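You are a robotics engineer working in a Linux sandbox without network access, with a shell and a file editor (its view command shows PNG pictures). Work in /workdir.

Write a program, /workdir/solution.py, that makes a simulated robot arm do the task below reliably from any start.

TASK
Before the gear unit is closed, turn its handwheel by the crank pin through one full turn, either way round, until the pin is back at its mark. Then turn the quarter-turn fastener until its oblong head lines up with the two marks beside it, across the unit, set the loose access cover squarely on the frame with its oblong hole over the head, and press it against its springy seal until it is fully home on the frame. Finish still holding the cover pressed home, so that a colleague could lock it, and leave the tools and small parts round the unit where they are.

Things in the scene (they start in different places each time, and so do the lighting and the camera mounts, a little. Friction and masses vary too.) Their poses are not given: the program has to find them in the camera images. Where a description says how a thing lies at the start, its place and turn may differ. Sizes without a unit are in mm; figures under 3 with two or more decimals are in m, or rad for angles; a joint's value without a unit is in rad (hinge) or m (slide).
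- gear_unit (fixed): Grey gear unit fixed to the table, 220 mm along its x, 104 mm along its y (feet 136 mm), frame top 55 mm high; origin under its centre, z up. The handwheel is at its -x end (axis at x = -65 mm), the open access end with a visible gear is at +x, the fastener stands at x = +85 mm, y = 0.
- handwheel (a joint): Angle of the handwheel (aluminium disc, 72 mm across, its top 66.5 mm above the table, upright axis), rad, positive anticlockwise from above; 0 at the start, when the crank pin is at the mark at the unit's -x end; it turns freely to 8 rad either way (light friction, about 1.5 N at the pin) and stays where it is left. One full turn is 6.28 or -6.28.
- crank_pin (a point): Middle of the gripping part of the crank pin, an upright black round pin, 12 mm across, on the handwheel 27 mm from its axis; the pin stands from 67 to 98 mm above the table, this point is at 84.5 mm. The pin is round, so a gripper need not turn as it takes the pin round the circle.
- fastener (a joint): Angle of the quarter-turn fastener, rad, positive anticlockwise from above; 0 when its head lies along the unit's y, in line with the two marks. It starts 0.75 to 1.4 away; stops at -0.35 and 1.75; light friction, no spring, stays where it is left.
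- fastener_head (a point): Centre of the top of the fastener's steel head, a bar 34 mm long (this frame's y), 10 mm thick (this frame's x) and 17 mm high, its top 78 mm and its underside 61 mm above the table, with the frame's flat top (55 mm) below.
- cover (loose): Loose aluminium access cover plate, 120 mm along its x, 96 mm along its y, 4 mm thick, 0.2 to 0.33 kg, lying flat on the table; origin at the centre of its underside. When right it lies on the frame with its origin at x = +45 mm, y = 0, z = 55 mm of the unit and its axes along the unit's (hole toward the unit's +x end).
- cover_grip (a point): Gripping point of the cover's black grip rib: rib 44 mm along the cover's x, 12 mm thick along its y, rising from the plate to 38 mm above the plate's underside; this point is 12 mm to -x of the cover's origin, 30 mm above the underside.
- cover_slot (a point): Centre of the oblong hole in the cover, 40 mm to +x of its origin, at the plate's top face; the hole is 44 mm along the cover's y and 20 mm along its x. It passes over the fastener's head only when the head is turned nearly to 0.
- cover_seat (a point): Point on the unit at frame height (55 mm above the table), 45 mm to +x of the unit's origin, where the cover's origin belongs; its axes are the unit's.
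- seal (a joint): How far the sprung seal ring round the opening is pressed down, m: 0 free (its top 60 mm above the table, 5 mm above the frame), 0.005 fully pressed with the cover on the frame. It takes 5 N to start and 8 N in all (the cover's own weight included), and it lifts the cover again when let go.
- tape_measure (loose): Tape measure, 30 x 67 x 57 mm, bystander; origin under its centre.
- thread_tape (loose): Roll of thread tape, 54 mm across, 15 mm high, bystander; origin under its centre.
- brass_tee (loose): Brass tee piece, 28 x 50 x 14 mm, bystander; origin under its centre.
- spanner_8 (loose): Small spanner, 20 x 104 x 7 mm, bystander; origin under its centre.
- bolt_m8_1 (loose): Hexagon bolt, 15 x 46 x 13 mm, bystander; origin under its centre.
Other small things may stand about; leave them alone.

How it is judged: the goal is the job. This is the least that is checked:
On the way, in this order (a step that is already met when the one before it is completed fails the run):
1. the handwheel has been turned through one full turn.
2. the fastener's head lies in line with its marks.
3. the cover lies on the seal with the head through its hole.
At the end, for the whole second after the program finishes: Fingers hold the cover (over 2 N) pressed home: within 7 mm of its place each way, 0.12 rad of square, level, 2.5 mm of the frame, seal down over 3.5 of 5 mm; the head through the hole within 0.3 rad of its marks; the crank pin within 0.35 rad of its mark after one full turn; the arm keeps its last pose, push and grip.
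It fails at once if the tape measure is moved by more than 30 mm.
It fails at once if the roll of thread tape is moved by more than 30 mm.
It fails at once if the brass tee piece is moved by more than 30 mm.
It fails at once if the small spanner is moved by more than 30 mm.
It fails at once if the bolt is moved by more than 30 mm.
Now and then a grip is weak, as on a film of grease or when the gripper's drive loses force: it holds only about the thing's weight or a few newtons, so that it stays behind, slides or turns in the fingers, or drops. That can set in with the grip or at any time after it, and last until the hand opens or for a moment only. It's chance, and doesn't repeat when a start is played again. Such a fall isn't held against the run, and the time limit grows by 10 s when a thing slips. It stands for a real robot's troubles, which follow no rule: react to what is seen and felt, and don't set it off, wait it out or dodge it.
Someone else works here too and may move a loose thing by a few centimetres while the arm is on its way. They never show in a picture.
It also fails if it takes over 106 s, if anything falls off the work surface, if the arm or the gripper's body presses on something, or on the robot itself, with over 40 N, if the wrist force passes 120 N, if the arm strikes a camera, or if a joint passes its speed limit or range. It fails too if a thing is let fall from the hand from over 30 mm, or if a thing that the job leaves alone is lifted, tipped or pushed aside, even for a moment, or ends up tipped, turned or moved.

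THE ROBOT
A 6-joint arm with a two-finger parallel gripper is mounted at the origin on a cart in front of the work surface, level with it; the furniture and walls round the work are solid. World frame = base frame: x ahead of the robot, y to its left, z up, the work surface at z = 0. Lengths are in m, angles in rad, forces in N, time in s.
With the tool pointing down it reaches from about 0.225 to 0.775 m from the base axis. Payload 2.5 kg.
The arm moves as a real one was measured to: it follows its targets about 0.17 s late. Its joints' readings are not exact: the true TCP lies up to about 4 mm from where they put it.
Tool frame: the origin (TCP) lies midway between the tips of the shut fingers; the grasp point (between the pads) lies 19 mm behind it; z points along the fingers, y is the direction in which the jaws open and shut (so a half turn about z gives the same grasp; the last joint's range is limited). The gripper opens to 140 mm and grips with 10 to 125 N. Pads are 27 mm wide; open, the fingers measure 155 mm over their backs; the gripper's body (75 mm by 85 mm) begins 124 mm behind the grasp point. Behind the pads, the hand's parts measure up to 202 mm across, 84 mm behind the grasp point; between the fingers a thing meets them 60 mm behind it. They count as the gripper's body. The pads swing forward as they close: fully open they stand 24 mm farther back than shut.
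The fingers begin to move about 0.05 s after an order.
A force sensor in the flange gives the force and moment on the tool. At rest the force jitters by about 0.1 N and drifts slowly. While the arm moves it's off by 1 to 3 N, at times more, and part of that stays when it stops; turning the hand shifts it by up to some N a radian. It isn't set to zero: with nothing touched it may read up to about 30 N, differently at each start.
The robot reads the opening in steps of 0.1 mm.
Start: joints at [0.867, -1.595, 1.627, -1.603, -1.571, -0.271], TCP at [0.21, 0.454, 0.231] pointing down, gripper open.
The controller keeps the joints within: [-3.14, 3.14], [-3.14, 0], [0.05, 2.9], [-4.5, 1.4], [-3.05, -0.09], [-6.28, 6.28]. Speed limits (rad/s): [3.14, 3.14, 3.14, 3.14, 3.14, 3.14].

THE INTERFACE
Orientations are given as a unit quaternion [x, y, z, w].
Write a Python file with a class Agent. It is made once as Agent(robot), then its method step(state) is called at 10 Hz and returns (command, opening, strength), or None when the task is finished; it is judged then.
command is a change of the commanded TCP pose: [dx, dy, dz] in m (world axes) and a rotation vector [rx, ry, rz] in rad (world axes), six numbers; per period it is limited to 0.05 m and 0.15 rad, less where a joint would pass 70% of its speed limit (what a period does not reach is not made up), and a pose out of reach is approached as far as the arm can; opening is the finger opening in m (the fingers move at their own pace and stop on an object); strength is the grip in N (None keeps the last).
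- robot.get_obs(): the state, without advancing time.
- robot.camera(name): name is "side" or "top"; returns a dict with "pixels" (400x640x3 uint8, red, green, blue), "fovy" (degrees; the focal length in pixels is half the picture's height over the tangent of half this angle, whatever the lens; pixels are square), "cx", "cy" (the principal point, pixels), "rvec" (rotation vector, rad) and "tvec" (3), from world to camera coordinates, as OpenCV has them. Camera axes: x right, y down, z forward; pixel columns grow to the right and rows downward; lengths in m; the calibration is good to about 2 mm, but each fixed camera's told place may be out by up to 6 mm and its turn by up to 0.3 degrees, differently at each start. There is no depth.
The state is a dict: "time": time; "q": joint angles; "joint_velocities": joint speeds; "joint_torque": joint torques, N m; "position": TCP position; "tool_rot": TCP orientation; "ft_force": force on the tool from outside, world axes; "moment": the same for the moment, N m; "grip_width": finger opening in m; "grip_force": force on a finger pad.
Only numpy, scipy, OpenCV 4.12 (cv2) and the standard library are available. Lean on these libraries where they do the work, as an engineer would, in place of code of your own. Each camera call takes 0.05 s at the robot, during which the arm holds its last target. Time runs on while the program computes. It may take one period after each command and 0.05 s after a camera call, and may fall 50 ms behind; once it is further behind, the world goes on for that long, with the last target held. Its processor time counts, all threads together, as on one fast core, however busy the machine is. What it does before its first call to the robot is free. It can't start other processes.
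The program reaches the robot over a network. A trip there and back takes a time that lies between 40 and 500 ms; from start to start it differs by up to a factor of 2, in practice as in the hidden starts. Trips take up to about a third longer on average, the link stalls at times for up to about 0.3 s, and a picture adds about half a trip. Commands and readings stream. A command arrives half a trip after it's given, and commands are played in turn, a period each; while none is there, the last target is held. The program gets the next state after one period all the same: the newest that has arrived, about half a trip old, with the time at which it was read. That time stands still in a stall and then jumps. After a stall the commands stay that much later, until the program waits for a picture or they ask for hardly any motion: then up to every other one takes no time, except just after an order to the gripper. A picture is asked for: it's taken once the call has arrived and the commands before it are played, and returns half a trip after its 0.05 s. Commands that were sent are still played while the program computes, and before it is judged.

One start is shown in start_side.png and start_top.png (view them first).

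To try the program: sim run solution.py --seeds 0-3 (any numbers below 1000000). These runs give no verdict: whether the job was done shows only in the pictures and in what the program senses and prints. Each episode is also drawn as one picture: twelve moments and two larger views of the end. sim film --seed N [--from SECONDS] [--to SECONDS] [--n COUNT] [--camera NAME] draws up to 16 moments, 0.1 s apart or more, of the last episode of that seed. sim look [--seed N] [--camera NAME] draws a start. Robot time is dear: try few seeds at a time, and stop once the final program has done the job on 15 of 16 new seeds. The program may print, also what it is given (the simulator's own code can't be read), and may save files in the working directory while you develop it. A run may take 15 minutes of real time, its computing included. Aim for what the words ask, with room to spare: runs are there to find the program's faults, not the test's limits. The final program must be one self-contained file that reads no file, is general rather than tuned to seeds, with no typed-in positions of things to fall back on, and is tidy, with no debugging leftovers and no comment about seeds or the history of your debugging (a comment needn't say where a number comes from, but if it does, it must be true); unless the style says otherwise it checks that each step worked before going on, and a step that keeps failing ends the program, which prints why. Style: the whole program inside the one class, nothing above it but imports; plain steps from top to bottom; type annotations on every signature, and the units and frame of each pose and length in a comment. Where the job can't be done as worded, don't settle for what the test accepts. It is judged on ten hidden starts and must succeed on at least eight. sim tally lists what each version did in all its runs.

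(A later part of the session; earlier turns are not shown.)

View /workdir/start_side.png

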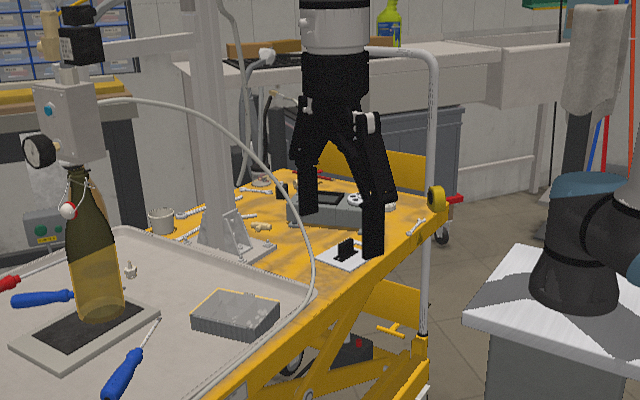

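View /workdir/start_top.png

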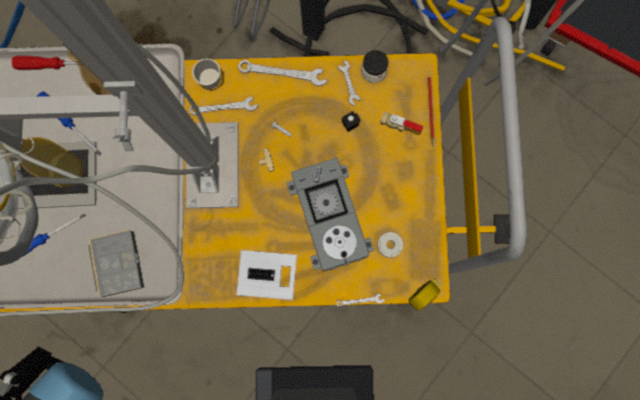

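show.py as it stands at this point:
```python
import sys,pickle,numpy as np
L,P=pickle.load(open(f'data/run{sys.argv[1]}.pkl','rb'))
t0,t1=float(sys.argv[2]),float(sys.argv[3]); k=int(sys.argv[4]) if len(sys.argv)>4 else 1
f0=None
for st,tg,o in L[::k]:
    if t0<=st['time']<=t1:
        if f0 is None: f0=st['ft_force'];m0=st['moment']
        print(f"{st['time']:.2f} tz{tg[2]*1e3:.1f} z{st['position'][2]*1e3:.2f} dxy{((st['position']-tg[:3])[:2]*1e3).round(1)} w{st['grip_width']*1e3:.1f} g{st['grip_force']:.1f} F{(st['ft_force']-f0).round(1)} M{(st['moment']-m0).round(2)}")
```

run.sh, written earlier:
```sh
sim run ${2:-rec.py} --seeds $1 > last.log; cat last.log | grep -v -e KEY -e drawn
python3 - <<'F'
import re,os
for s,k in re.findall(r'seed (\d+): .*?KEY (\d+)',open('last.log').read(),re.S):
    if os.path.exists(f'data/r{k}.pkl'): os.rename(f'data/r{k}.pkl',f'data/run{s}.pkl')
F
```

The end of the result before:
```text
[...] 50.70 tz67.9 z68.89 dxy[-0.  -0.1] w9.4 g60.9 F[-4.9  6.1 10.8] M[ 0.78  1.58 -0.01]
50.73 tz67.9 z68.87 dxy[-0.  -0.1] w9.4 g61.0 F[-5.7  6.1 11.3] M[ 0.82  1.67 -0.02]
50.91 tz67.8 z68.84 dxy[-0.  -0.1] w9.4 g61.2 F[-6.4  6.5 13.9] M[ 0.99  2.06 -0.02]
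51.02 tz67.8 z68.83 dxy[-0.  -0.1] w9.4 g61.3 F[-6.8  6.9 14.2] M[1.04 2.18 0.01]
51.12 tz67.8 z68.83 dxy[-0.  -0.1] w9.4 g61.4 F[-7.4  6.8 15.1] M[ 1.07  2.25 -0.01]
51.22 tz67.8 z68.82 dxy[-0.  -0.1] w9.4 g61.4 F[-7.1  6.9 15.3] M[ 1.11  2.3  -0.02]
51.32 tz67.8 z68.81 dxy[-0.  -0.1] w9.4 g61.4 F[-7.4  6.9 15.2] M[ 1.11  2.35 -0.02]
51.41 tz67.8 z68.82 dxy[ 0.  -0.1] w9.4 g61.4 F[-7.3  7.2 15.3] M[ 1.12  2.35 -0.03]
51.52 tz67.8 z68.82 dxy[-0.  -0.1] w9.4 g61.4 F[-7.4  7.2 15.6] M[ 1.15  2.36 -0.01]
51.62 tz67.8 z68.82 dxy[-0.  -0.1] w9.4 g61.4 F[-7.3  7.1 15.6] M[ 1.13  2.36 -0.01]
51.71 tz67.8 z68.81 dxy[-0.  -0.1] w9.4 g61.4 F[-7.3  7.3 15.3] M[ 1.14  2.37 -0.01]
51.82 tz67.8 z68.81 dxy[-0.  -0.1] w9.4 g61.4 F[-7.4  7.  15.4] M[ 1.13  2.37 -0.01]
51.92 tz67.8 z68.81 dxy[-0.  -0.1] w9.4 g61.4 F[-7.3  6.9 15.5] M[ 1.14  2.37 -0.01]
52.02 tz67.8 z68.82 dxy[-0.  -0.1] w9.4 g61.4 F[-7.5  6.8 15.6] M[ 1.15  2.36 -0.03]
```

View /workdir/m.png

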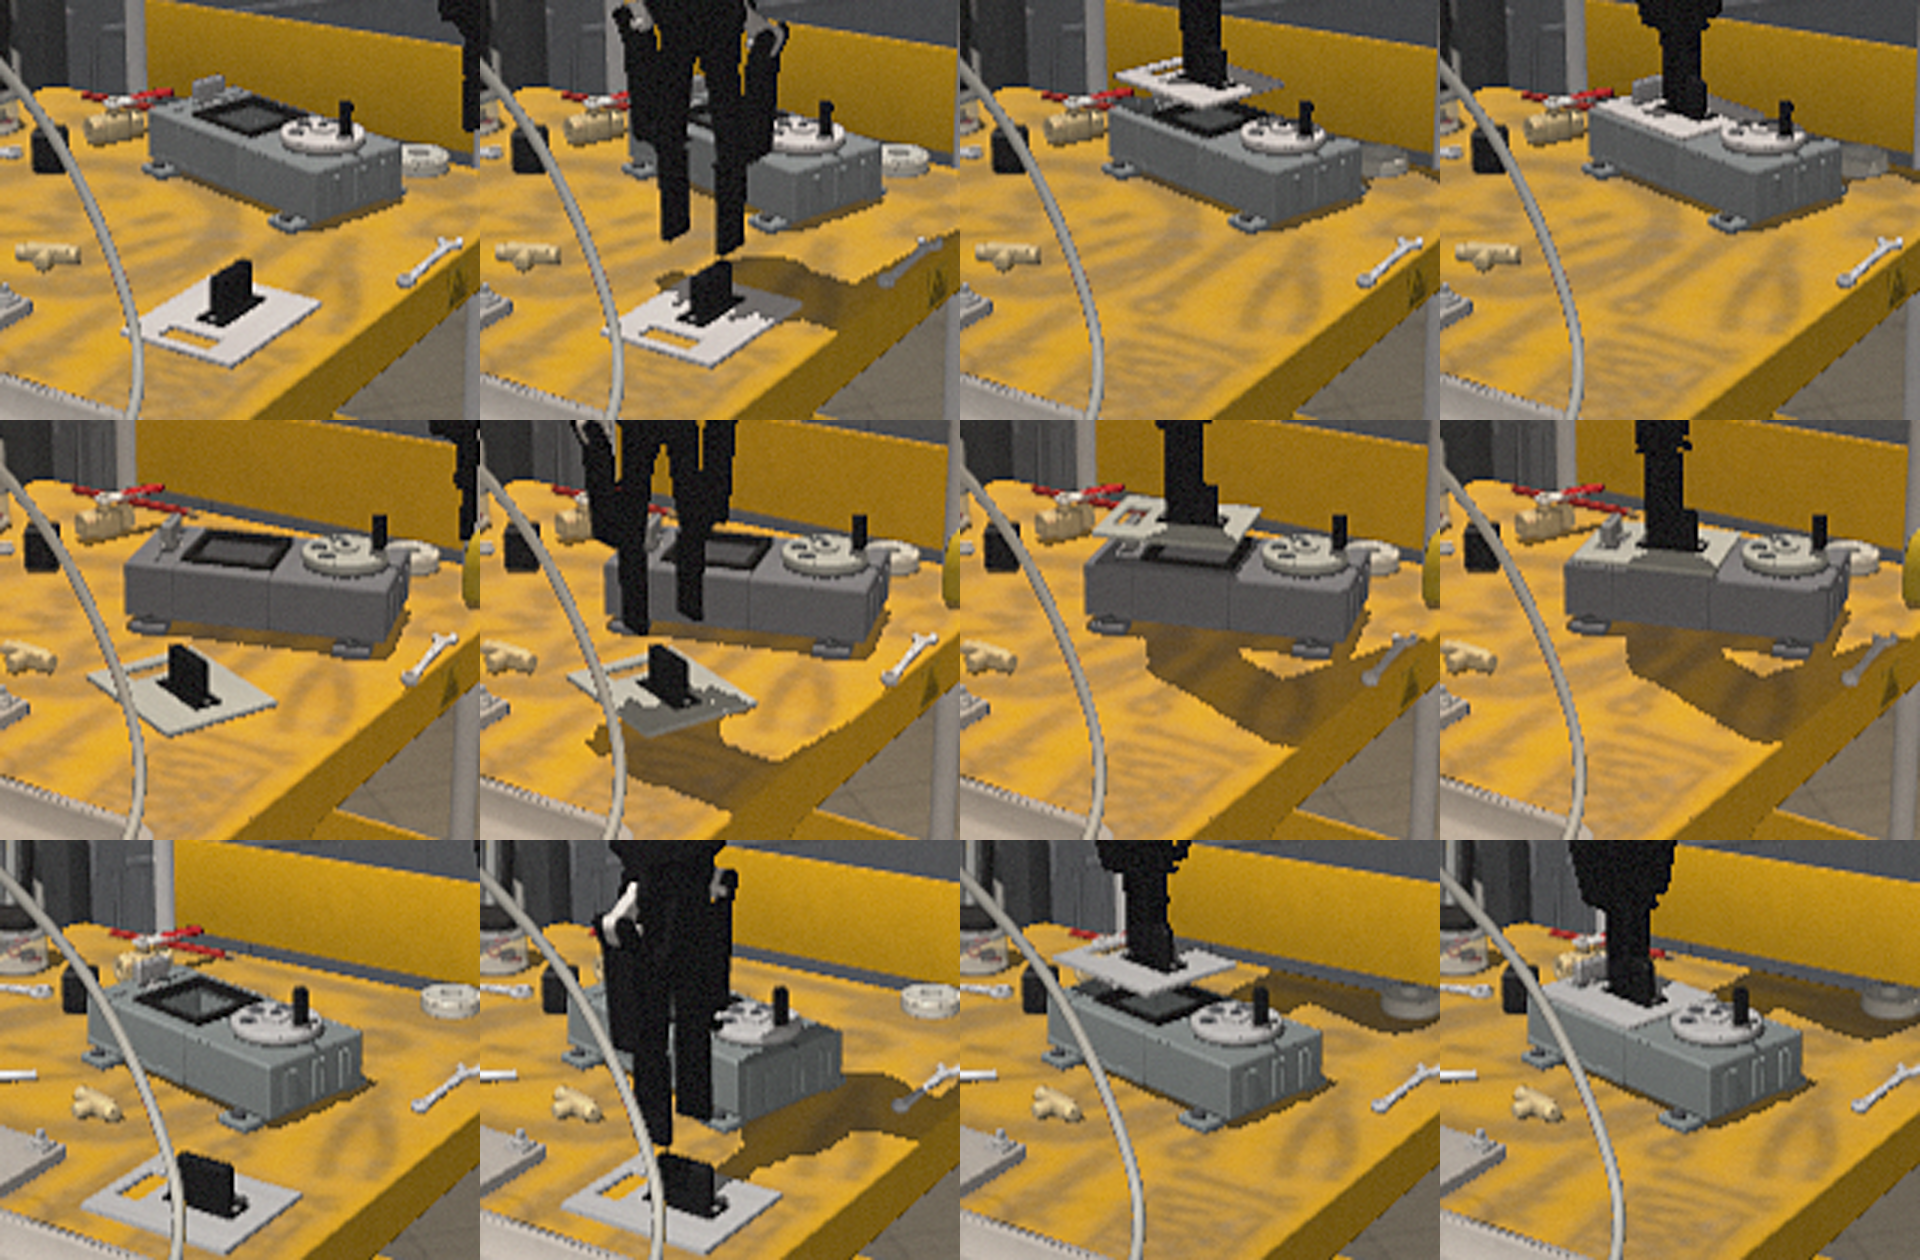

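```bash
cd /workdir; bash run.sh 3-10 | grep -v -e 'crank end' -e printed
```

```text
seed 3: ran (14.89 s, 0.33 s of it while the program computed)
  peaks (forces smoothed over 0.04 s; joint_speed as a share of its limit): {'wrist_N': 28.61, 'joint_speed': 0.41}; upsets: ['cover was moved 25 mm at 2.8 s']
      1.6 s  unit [ 0.5724 -0.0971  0.      0.0539  0.      0.    ] 1.00
      5.3 s  feel push -1.9 w 11.0 g 13.1 off 0.1 -> -0.3
     13.5 s  giving up: the arm does not reach its target
seed 4: ran (49.11 s, 0.52 s of it while the program computed)
  peaks (forces smoothed over 0.04 s; joint_speed as a share of its limit): {'wrist_N': 24.27, 'joint_speed': 0.52}
      1.7 s  unit [ 0.5171 -0.1362  0.     -0.2554  0.      0.    ] 0.91
      5.0 s  feel push -19.9 w 18.6 g 9.9 off 4.2 -> -5.9
     12.7 s  feel push 12.1 w 11.2 g 11.5 off 0.4 -> 1.9
     22.1 s  handwheel at -6.27 rad
     22.1 s  fastener at 1.28 rad
     25.9 s  feel push -5.6 w 9.2 g 14.5 off 0.4 -> -1.2
     29.3 s  feel push 1.6 w 9.2 g 13.5 off 0.3 -> 0.4
     31.7 s  fastener at 0.02 rad
     31.7 s  cover [ 0.4604  0.106   0.     -2.5931  0.      0.    ] 0.97
     47.6 s  done: holding the cover pressed home
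seed 5: ran (46.66 s, 0.46 s of it while the program computed)
  peaks (forces smoothed over 0.04 s; joint_speed as a share of its limit): {'wrist_N': 30.46, 'joint_speed': 0.41}
      1.6 s  unit [ 0.5508 -0.1061  0.     -0.1276  0.      0.    ] 1.00
      5.1 s  feel push -8.5 w 11.0 g 13.7 off 0.3 -> -1.1
     12.4 s  feel push 16.3 w 11.3 g 10.1 off 0.5 -> 2.7
     21.6 s  handwheel at -6.30 rad
     21.6 s  fastener at 0.75 rad
     25.4 s  feel push -1.4 w 9.2 g 14.2 off 0.3 -> -0.5
     28.2 s  feel push 3.2 w 9.2 g 13.0 off 0.3 -> 0.5
     30.6 s  fastener at 0.01 rad
     30.6 s  cover [ 0.5463  0.036   0.     -0.7271  0.      0.    ] 0.99
     45.1 s  done: holding the cover pressed home
seed 6: ran (51.18 s, 0.51 s of it while the program computed)
  peaks (forces smoothed over 0.04 s; joint_speed as a share of its limit): {'wrist_N': 26.83, 'joint_speed': 0.44}
      1.6 s  unit [ 0.5383 -0.0349  0.     -0.0733  0.      0.    ] 0.99
      5.5 s  feel push 17.1 w 11.3 g 9.7 off 0.5 -> 1.8
     13.3 s  feel push 18.8 w 14.8 g 9.6 off 2.3 -> 4.8
     23.0 s  handwheel at -6.26 rad
     23.0 s  fastener at 1.18 rad
     27.1 s  feel push -1.4 w 9.2 g 13.8 off 0.3 -> -0.5
     30.8 s  feel push 2.8 w 9.2 g 13.3 off 0.3 -> 0.5
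     33.2 s  fastener at 0.00 rad
     33.2 s  cover [ 0.4735  0.1741  0.     -1.326   0.      0.    ] 0.99
     49.5 s  done: holding the cover pressed home
seed 7: ran (48.81 s, 0.37 s of it while the program computed)
  peaks (forces smoothed over 0.04 s; joint_speed as a share of its limit): {'wrist_N': 24.85, 'joint_speed': 0.41}
      1.6 s  unit [ 0.5967 -0.0116  0.     -0.1614  0.      0.    ] 0.97
      5.1 s  feel push 19.0 w 13.0 g 9.6 off 1.3 -> 2.9
     12.6 s  feel push 11.7 w 11.1 g 11.8 off 0.4 -> 2.1
     22.2 s  handwheel at -6.27 rad
     22.2 s  fastener at 1.26 rad
     26.1 s  feel push -0.8 w 9.2 g 13.8 off 0.3 -> -0.4
     29.5 s  feel push 0.3 w 9.2 g 13.6 off 0.2 -> 0.3
     32.0 s  fastener at 0.02 rad
     32.0 s  cover [ 0.4542  0.1657  0.     -1.1413  0.      0.    ] 0.97
     47.2 s  done: holding the cover pressed home
seed 8: ran (53.72 s, 0.53 s of it while the program computed)
  peaks (forces smoothed over 0.04 s; joint_speed as a share of its limit): {'wrist_N': 27.71, 'joint_speed': 0.41}; upsets: ['cover was moved 16 mm at 8.9 s']
      1.6 s  unit [ 0.5134 -0.0727  0.      0.1723  0.      0.    ] 1.00
      5.0 s  feel push -11.8 w 11.1 g 11.3 off 0.3 -> -1.4
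     12.7 s  feel push 18.8 w 14.7 g 9.6 off 2.2 -> 4.4
     22.1 s  handwheel at -6.27 rad
     22.1 s  fastener at 0.81 rad
     25.8 s  feel push -2.3 w 9.2 g 13.8 off 0.3 -> -0.6
     29.4 s  feel push 4.6 w 9.4 g 12.8 off 0.4 -> 0.7
     31.8 s  fastener at -0.01 rad
     31.8 s  cover [0.4668 0.1274 0.     0.5066 0.     0.    ] 0.82
     52.1 s  done: holding the cover pressed home
seed 9: ran (50.87 s, 0.38 s of it while the program computed)
  peaks (forces smoothed over 0.04 s; joint_speed as a share of its limit): {'wrist_N': 23.75, 'joint_speed': 0.52}; upsets: ['cover was moved 22 mm at 9.3 s']
      1.6 s  unit [ 0.6059 -0.1116  0.      0.1682  0.      0.    ] 1.00
      5.6 s  feel push 17.5 w 20.1 g 9.4 off 4.9 -> 6.6
     13.3 s  feel push 11.3 w 11.2 g 11.1 off 0.4 -> 1.9
     23.2 s  handwheel at -6.28 rad
     23.2 s  fastener at 0.73 rad
     27.5 s  feel push 0.8 w 9.2 g 14.1 off 0.3 -> 0.3
     30.7 s  feel push 0.6 w 9.2 g 13.4 off 0.2 -> 0.3
     33.3 s  fastener at 0.00 rad
     33.3 s  cover [ 0.4262  0.0506  0.     -1.9681  0.      0.    ] 0.95
     49.2 s  done: holding the cover pressed home
seed 10: ran (50.88 s, 0.68 s of it while the program computed)
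  peaks (forces smoothed over 0.04 s; joint_speed as a share of its limit): {'wrist_N': 14.55, 'joint_speed': 0.41}
      1.6 s  unit [ 0.5671 -0.1512  0.     -0.2067  0.      0.    ] 1.00
      5.5 s  feel push -3.9 w 11.0 g 13.1 off 0.2 -> -0.5
     13.4 s  feel push 3.8 w 11.0 g 13.4 off 0.2 -> 0.6
     23.0 s  handwheel at -6.30 rad
     23.0 s  fastener at 1.02 rad
     27.3 s  feel push 1.2 w 9.2 g 13.6 off 0.3 -> 0.4
     31.1 s  feel push -1.2 w 9.2 g 13.7 off 0.3 -> -0.4
     33.6 s  fastener at 0.01 rad
     33.6 s  cover [ 0.5069  0.0424  0.     -1.2737  0.      0.    ] 1.00
     49.2 s  done: holding the cover pressed home
8 run
```

```bash
cd /workdir; python3 show.py 3 5 11 2; for s in 4 5 6 7 8 9 10; do python3 show.py $s 0 60 | tail -1; done; python3 - <<'E'
import pickle,numpy as np
from scipy.spatial.transform import Rotation as R
L,P=pickle.load(open('data/run3.pkl','rb'))
for st,tg,o in L[50::6]:
    x=R.from_quat(st['tool_rot']).apply([1,0,0]); print(round(st['time'],1),tg[3].round(3),np.arctan2(x[1],x[0]).round(3),st['q'].round(2))
E
```

```text
5.08 tz78.0 z78.07 dxy[0.1 0. ] w11.0 g13.1 F[0. 0. 0.] M[0. 0. 0.]
5.28 tz78.0 z78.07 dxy[0.1 0. ] w11.0 g13.1 F[-0.   0.5  0.2] M[-0.    0.01  0.01]
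5.47 tz78.0 z78.01 dxy[0. 0.] w20.9 g0.0 F[-1.4  0.1 -0.5] M[-0.05  0.39  0.02]
5.67 tz78.0 z78.00 dxy[-0.  0.] w49.9 g0.0 F[-1.1 -0.   0.5] M[-0.06  0.38  0.02]
5.88 tz78.0 z78.00 dxy[-0. -0.] w50.1 g0.0 F[-0.9  0.6 -0.4] M[-0.05  0.38  0.01]
6.07 tz78.0 z78.00 dxy[-0.1 -0. ] w50.1 g0.0 F[-1.1  0.3 -0. ] M[-0.05  0.37  0.01]
6.28 tz78.0 z78.00 dxy[-0.1 -0. ] w50.1 g0.0 F[-1.   0.4 -0.8] M[-0.05  0.39  0.  ]
6.47 tz78.0 z78.00 dxy[-0.1 -0. ] w50.1 g0.0 F[-1.7 -0.3 -0.3] M[-0.06  0.39  0.  ]
6.67 tz78.0 z78.00 dxy[-0.1 -0. ] w50.1 g0.0 F[-1.8  0.6 -0. ] M[-0.06  0.38  0.01]
6.88 tz78.0 z78.00 dxy[-0.1 -0. ] w50.1 g0.0 F[-2.  -0.1 -0.6] M[-0.06  0.38  0.03]
7.07 tz78.0 z78.00 dxy[-0. -0.] w50.1 g0.0 F[-1.9 -0.8  0.3] M[-0.04  0.39  0.03]
7.28 tz78.0 z78.00 dxy[-0.  0.] w50.1 g0.0 F[-2.5 -0.4 -0.7] M[-0.06  0.4   0.05]
7.47 tz78.0 z77.95 dxy[-0.1  0.3] w15.2 g1.5 F[-3.2  3.7  1.3] M[1.17 0.83 0.05]
7.67 tz78.0 z78.03 dxy[0.  0.2] w11.1 g13.1 F[-2.1  0.8  0.8] M[0.43 0.46 0.04]
7.88 tz78.0 z78.03 dxy[ 0.1 -2.1] w11.1 g13.1 F[-2.   0.6  0.9] M[0.42 0.46 0.03]
8.07 tz78.0 z78.03 dxy[-0.7 -7. ] w11.1 g13.1 F[-3.  -0.7  1.1] M[-0.04  0.75  0.08]
8.27 tz78.0 z77.99 dxy[ -3.2 -10.1] w11.1 g13.6 F[-11.9  -1.2   8. ] M[-0.25  3.7   0.1 ]
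8.47 tz78.0 z77.89 dxy[ -6.5 -10.5] w11.1 g14.3 F[-23.5  -4.3  14.2] M[-1.3   7.58 -0.03]
8.68 tz78.0 z77.46 dxy[-9.2 -8.6] w11.1 g14.4 F[-27.6   0.   12.1] M[ 0.07  8.9  -0.06]
8.88 tz78.0 z77.02 dxy[-11.1  -5.8] w11.1 g14.3 F[-27.    6.8   8.7] M[ 2.56  8.5  -0.05]
9.07 tz78.0 z76.80 dxy[-12.2  -2.6] w11.1 g14.1 F[-22.1  15.5   5.7] M[ 4.85  7.23 -0.04]
9.28 tz78.0 z76.76 dxy[-10.2   0.6] w11.1 g13.8 F[-17.3  19.5   2.2] M[ 6.62  5.29 -0.03]
9.47 tz78.0 z76.82 dxy[-5.1  2.6] w11.1 g13.4 F[-9.7 21.2 -0.9] M[ 7.16  3.03 -0.04]
9.68 tz78.0 z76.86 dxy[-1.8  3.1] w11.1 g13.2 F[-5.6 20.8 -3.8] M[ 6.91  1.79 -0.04]
9.88 tz78.0 z76.87 dxy[-1.   3.1] w11.1 g13.2 F[-5.4 20.9 -4.3] M[ 6.85  1.58 -0.05]
10.07 tz78.0 z76.87 dxy[-0.9  3.2] w11.1 g13.2 F[-4.8 21.3 -4.3] M[ 6.84  1.57 -0.05]
10.28 tz78.0 z76.87 dxy[-0.9  3.1] w11.1 g13.2 F[-4.8 21.1 -4.4] M[ 6.83  1.57 -0.04]
10.47 tz78.0 z76.87 dxy[-0.9  3.1] w11.1 g13.2 F[-5.1 21.2 -4.2] M[ 6.85  1.56 -0.03]
10.68 tz78.0 z76.87 dxy[-0.9  3.1] w11.1 g13.2 F[-5.  21.1 -4.1] M[ 6.84  1.56 -0.03]
10.88 tz78.0 z76.87 dxy[-0.9  3.2] w11.1 g13.2 F[-5.  20.9 -4.3] M[ 6.83  1.57 -0.04]
47.57 tz67.6 z68.53 dxy[ 0.1 -0.1] w9.4 g61.6 F[-7.1  5.6 14.8] M[0.9  2.1  0.03]
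45.08 tz67.4 z68.34 dxy[ 0.1 -0. ] w9.4 g62.1 F[-8.4 -1.7 14.8] M[ 0.58  2.5  -0.46]
49.48 tz67.4 z68.40 dxy[ 0.3 -0.1] w9.4 g62.1 F[-10.7  -2.   14.5] M[0.37 1.83 0.27]
47.17 tz67.8 z68.75 dxy[ 0.1 -0. ] w9.4 g61.2 F[-10.    1.4  13.3] M[0.31 2.2  0.06]
52.12 tz61.3 z62.31 dxy[ 0.5 -0. ] w10.3 g53.0 F[ 2.4  6.2 14.8] M[0.81 1.17 0.07]
49.16 tz68.1 z69.07 dxy[-0.  -0.1] w9.4 g60.9 F[-10.6   3.5  13.2] M[ 0.54  2.45 -0.03]
49.18 tz67.6 z68.62 dxy[ 0.2 -0.1] w9.5 g61.0 F[-4.9  0.3 13.1] M[ 1.12  1.69 -0.06]
5.7 1.657 1.625 [-0.49 -1.53  1.97 -2.01 -1.57 -2.11]
6.3 2.345 1.888 [-0.49 -1.53  1.97 -2.01 -1.57 -2.37]
6.9 3.097 2.662 [-0.49 -1.53  1.97 -2.01 -1.57 -3.15]
7.5 3.195 -3.098 [-0.49 -1.53  1.97 -2.01 -1.57 -3.67]
8.1 2.915 -3.106 [-0.48 -1.53  1.97 -2.01 -1.57 -3.66]
8.7 2.242 2.642 [-0.46 -1.53  1.97 -2.   -1.57 -3.1 ]
9.3 1.653 1.971 [-0.42 -1.5   1.94 -2.   -1.57 -2.39]
9.9 1.625 1.629 [-0.41 -1.48  1.92 -2.   -1.57 -2.04]
10.5 1.625 1.626 [-0.41 -1.48  1.92 -2.   -1.57 -2.03]
11.1 1.625 1.626 [-0.41 -1.48  1.92 -2.   -1.57 -2.03]
11.7 1.625 1.626 [-0.41 -1.48  1.92 -2.   -1.57 -2.03]
12.3 1.625 1.626 [-0.41 -1.48  1.92 -2.   -1.57 -2.03]
12.9 1.625 1.626 [-0.41 -1.48  1.92 -2.   -1.57 -2.03]
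13.5 1.625 1.626 [-0.41 -1.48  1.92 -2.   -1.57 -2.03]
```

```bash
cd /workdir; python3 show.py 8 36 53 3; python3 - <<'E'
import pickle,cv2,numpy as np
rows=[]
for s in (8,5,6):
    L,P=pickle.load(open(f'data/run{s}.pkl','rb'))
    rows.append(np.hstack([cv2.resize(p['pic']['pixels'][150:290,260:420,::-1],None,fx=3,fy=3,interpolation=cv2.INTER_CUBIC) for p in P[-4:]]))
cv2.imwrite('m.png',np.vstack(rows))
E
```

View /workdir/m.png

```text
36.08 tz35.5 z56.60 dxy[ 0.1 -0. ] w40.0 g0.0 F[0. 0. 0.] M[0. 0. 0.]
36.38 tz15.2 z41.34 dxy[0.2 0. ] w40.0 g0.0 F[ 0.5  0.5 -0.4] M[0.01 0.02 0.01]
36.68 tz13.0 z18.94 dxy[-0. -0.] w40.0 g0.0 F[-0.2 -0.3 -1.3] M[0.   0.01 0.01]
36.98 tz13.0 z13.21 dxy[-0. -0.] w40.0 g0.0 F[-0.4 -0.  -0.1] M[ 0.    0.01 -0.01]
37.28 tz13.0 z13.00 dxy[-0. -0.] w32.1 g0.0 F[-0.3  0.2 -0.5] M[ 0.    0.01 -0.01]
37.58 tz17.9 z13.25 dxy[0.3 0. ] w9.4 g61.3 F[-0.6  0.2  3.1] M[0.06 0.07 0.02]
37.88 tz61.8 z15.89 dxy[-0.3  0. ] w9.4 g60.6 F[-0.4 -0.7 -4.2] M[-0.    0.03 -0.01]
38.18 tz115.4 z50.22 dxy[ 0. -0.] w9.7 g53.0 F[ 0.7 -0.3 -4.5] M[ 0.    0.03 -0.03]
38.48 tz130.0 z104.21 dxy[-1.6  4.2] w9.7 g53.0 F[-0.1  0.  -3.2] M[ 0.01  0.04 -0.03]
38.78 tz130.0 z128.29 dxy[-19.2  39.4] w9.7 g53.0 F[-1.1  1.2 -4. ] M[ 0.12  0.08 -0.  ]
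39.08 tz130.0 z129.83 dxy[-29.9  61.6] w9.7 g53.0 F[ 0.1  0.2 -3.5] M[0.07 0.04 0.  ]
39.38 tz130.0 z129.88 dxy[-31.3  64.6] w9.7 g53.0 F[-0.2 -0.1 -3.1] M[-0.    0.02 -0.  ]
39.68 tz130.0 z129.90 dxy[-24.4  50.6] w9.7 g53.0 F[-0.6 -0.3 -2.6] M[-0.01  0.02 -0.01]
39.98 tz124.0 z129.80 dxy[-6.  12.3] w9.7 g53.0 F[ 0.4 -1.5 -3.8] M[-0.21 -0.07  0.  ]
40.28 tz104.0 z128.97 dxy[-0.6  1.2] w9.7 g53.0 F[ 0.2 -1.1 -3.4] M[-0.07  0.    0.01]
40.58 tz98.0 z116.22 dxy[-0.1  0. ] w9.7 g53.0 F[ 0.2 -1.2 -3.8] M[-0.04  0.01  0.  ]
40.88 tz98.0 z100.47 dxy[-0.2  0.1] w9.7 g53.0 F[ 0.8 -0.9 -3. ] M[-0.03  0.01  0.01]
41.18 tz98.0 z97.87 dxy[-0.2  0.1] w9.7 g53.0 F[-0.5 -1.3 -2.8] M[-0.03  0.02 -0.01]
41.72 tz95.0 z97.76 dxy[-0.1  0.1] w9.7 g53.0 F[-0.2 -1.1 -3.1] M[-0.03  0.01  0.  ]
42.02 tz92.0 z95.44 dxy[-0.1  0.1] w9.7 g53.0 F[ 0.2 -0.9 -3.3] M[-0.03  0.01 -0.  ]
42.33 tz89.0 z92.46 dxy[-0.1  0.1] w9.7 g53.0 F[-0.2 -1.5 -2.9] M[-0.02  0.01 -0.02]
42.62 tz86.0 z89.45 dxy[-0.1  0.1] w9.7 g53.0 F[ 0.5 -1.6 -3.5] M[-0.03  0.01  0.  ]
42.92 tz83.0 z86.45 dxy[-0.1  0.1] w9.7 g53.0 F[ 0.4 -0.7 -3.7] M[-0.01  0.03  0.02]
43.23 tz80.0 z83.45 dxy[-0.2  0.1] w9.7 g53.0 F[-0.1 -1.3 -2.5] M[-0.01  0.   -0.01]
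43.52 tz77.0 z80.52 dxy[-0.1  0.1] w9.7 g53.0 F[-0.3 -1.1 -3.3] M[-0.03  0.02  0.01]
43.83 tz74.0 z77.54 dxy[-0.1  0.1] w9.7 g53.0 F[-0.5 -1.2 -3. ] M[-0.03  0.01  0.01]
44.12 tz71.0 z74.54 dxy[-0.1  0.1] w9.7 g53.0 F[-0.2 -0.7 -2.7] M[-0.03  0.01  0.01]
44.42 tz70.0 z71.85 dxy[-0.1 -0. ] w9.7 g53.0 F[-2.5 -0.1  2.1] M[ 0.11  0.83 -0.02]
44.73 tz69.3 z70.27 dxy[-0.1 -0. ] w9.7 g53.0 F[-2.4 -0.7  3.7] M[ 0.12  0.9  -0.01]
45.02 tz68.7 z69.67 dxy[-0. -0.] w9.7 g53.0 F[-3.1 -0.8  4.3] M[ 0.14  0.94 -0.02]
45.33 tz68.1 z69.10 dxy[-0. -0.] w9.7 g53.0 F[-3.  -1.   4.9] M[ 0.17  0.95 -0.03]
45.62 tz67.6 z68.56 dxy[ 0. -0.] w9.7 g53.0 F[-3.5 -0.4  5.1] M[ 0.22  0.89 -0.03]
45.92 tz67.1 z68.14 dxy[ 0.2 -0. ] w9.8 g53.0 F[-1.6 -0.4  5.5] M[ 0.34  0.45 -0.04]
46.22 tz66.8 z67.76 dxy[0.3 0. ] w9.8 g53.0 F[-0.9 -0.3  5.3] M[ 0.37  0.27 -0.04]
46.52 tz66.4 z67.37 dxy[0.4 0. ] w9.8 g53.0 F[-0.5 -0.5  5.5] M[ 0.39  0.2  -0.03]
46.83 tz66.0 z67.00 dxy[0.4 0. ] w9.8 g53.0 F[-0.3 -0.1  5.9] M[ 0.4   0.14 -0.03]
47.12 tz65.6 z66.63 dxy[0.4 0. ] w9.9 g53.0 F[-0.1  0.4  5.7] M[ 0.4   0.12 -0.01]
47.42 tz65.3 z66.27 dxy[0.4 0. ] w9.9 g53.0 F[-0.2  0.2  5.6] M[ 0.39  0.11 -0.02]
47.73 tz64.9 z65.89 dxy[0.4 0. ] w9.9 g53.0 F[0.  0.1 5.6] M[ 0.4   0.09 -0.02]
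48.02 tz64.5 z65.52 dxy[0.4 0. ] w9.9 g53.0 F[-0.1  0.2  5.7] M[ 0.39  0.09 -0.01]
48.33 tz64.2 z65.15 dxy[0.4 0. ] w9.9 g53.0 F[-0.3  0.5  5.5] M[ 0.38  0.09 -0.02]
48.62 tz63.8 z64.79 dxy[0.4 0. ] w10.0 g53.0 F[-0.4  0.7  5.4] M[ 0.38  0.1  -0.02]
48.92 tz63.4 z64.43 dxy[0.4 0. ] w10.0 g53.0 F[-0.6  0.1  5.4] M[ 0.37  0.09 -0.02]
49.23 tz63.1 z64.07 dxy[0.4 0. ] w10.0 g53.0 F[-0.4  0.2  5.4] M[ 0.38  0.1  -0.02]
49.52 tz62.7 z63.72 dxy[0.4 0. ] w10.0 g53.0 F[-0.3  0.4  5.5] M[ 0.38  0.07 -0.02]
49.82 tz62.4 z63.38 dxy[0.4 0. ] w10.0 g53.0 F[-0.6  0.8  5.5] M[ 0.37  0.09 -0.01]
50.12 tz62.0 z63.01 dxy[0.4 0. ] w10.1 g53.0 F[-0.4  0.4  5.2] M[ 0.36  0.09 -0.01]
50.42 tz61.7 z62.65 dxy[0.4 0. ] w10.1 g53.0 F[-0.2  0.4  5.7] M[ 0.38  0.09 -0.01]
50.73 tz61.4 z62.41 dxy[ 0.4 -0. ] w10.1 g53.3 F[-1.5  0.7  8.9] M[ 0.52  0.6  -0.03]
51.02 tz61.3 z62.33 dxy[ 0.4 -0. ] w10.2 g53.1 F[-3.6  1.3 11.8] M[ 0.69  1.14 -0.03]
51.33 tz61.3 z62.31 dxy[ 0.5 -0. ] w10.3 g53.0 F[-4.4  1.  13.6] M[ 0.76  1.35 -0.02]
51.62 tz61.3 z62.30 dxy[ 0.5 -0. ] w10.3 g53.0 F[-4.1  1.3 13.7] M[ 0.77  1.37 -0.03]
51.92 tz61.3 z62.30 dxy[ 0.5 -0. ] w10.3 g53.0 F[-4.4  1.6 13.5] M[ 0.77  1.37 -0.03]
```

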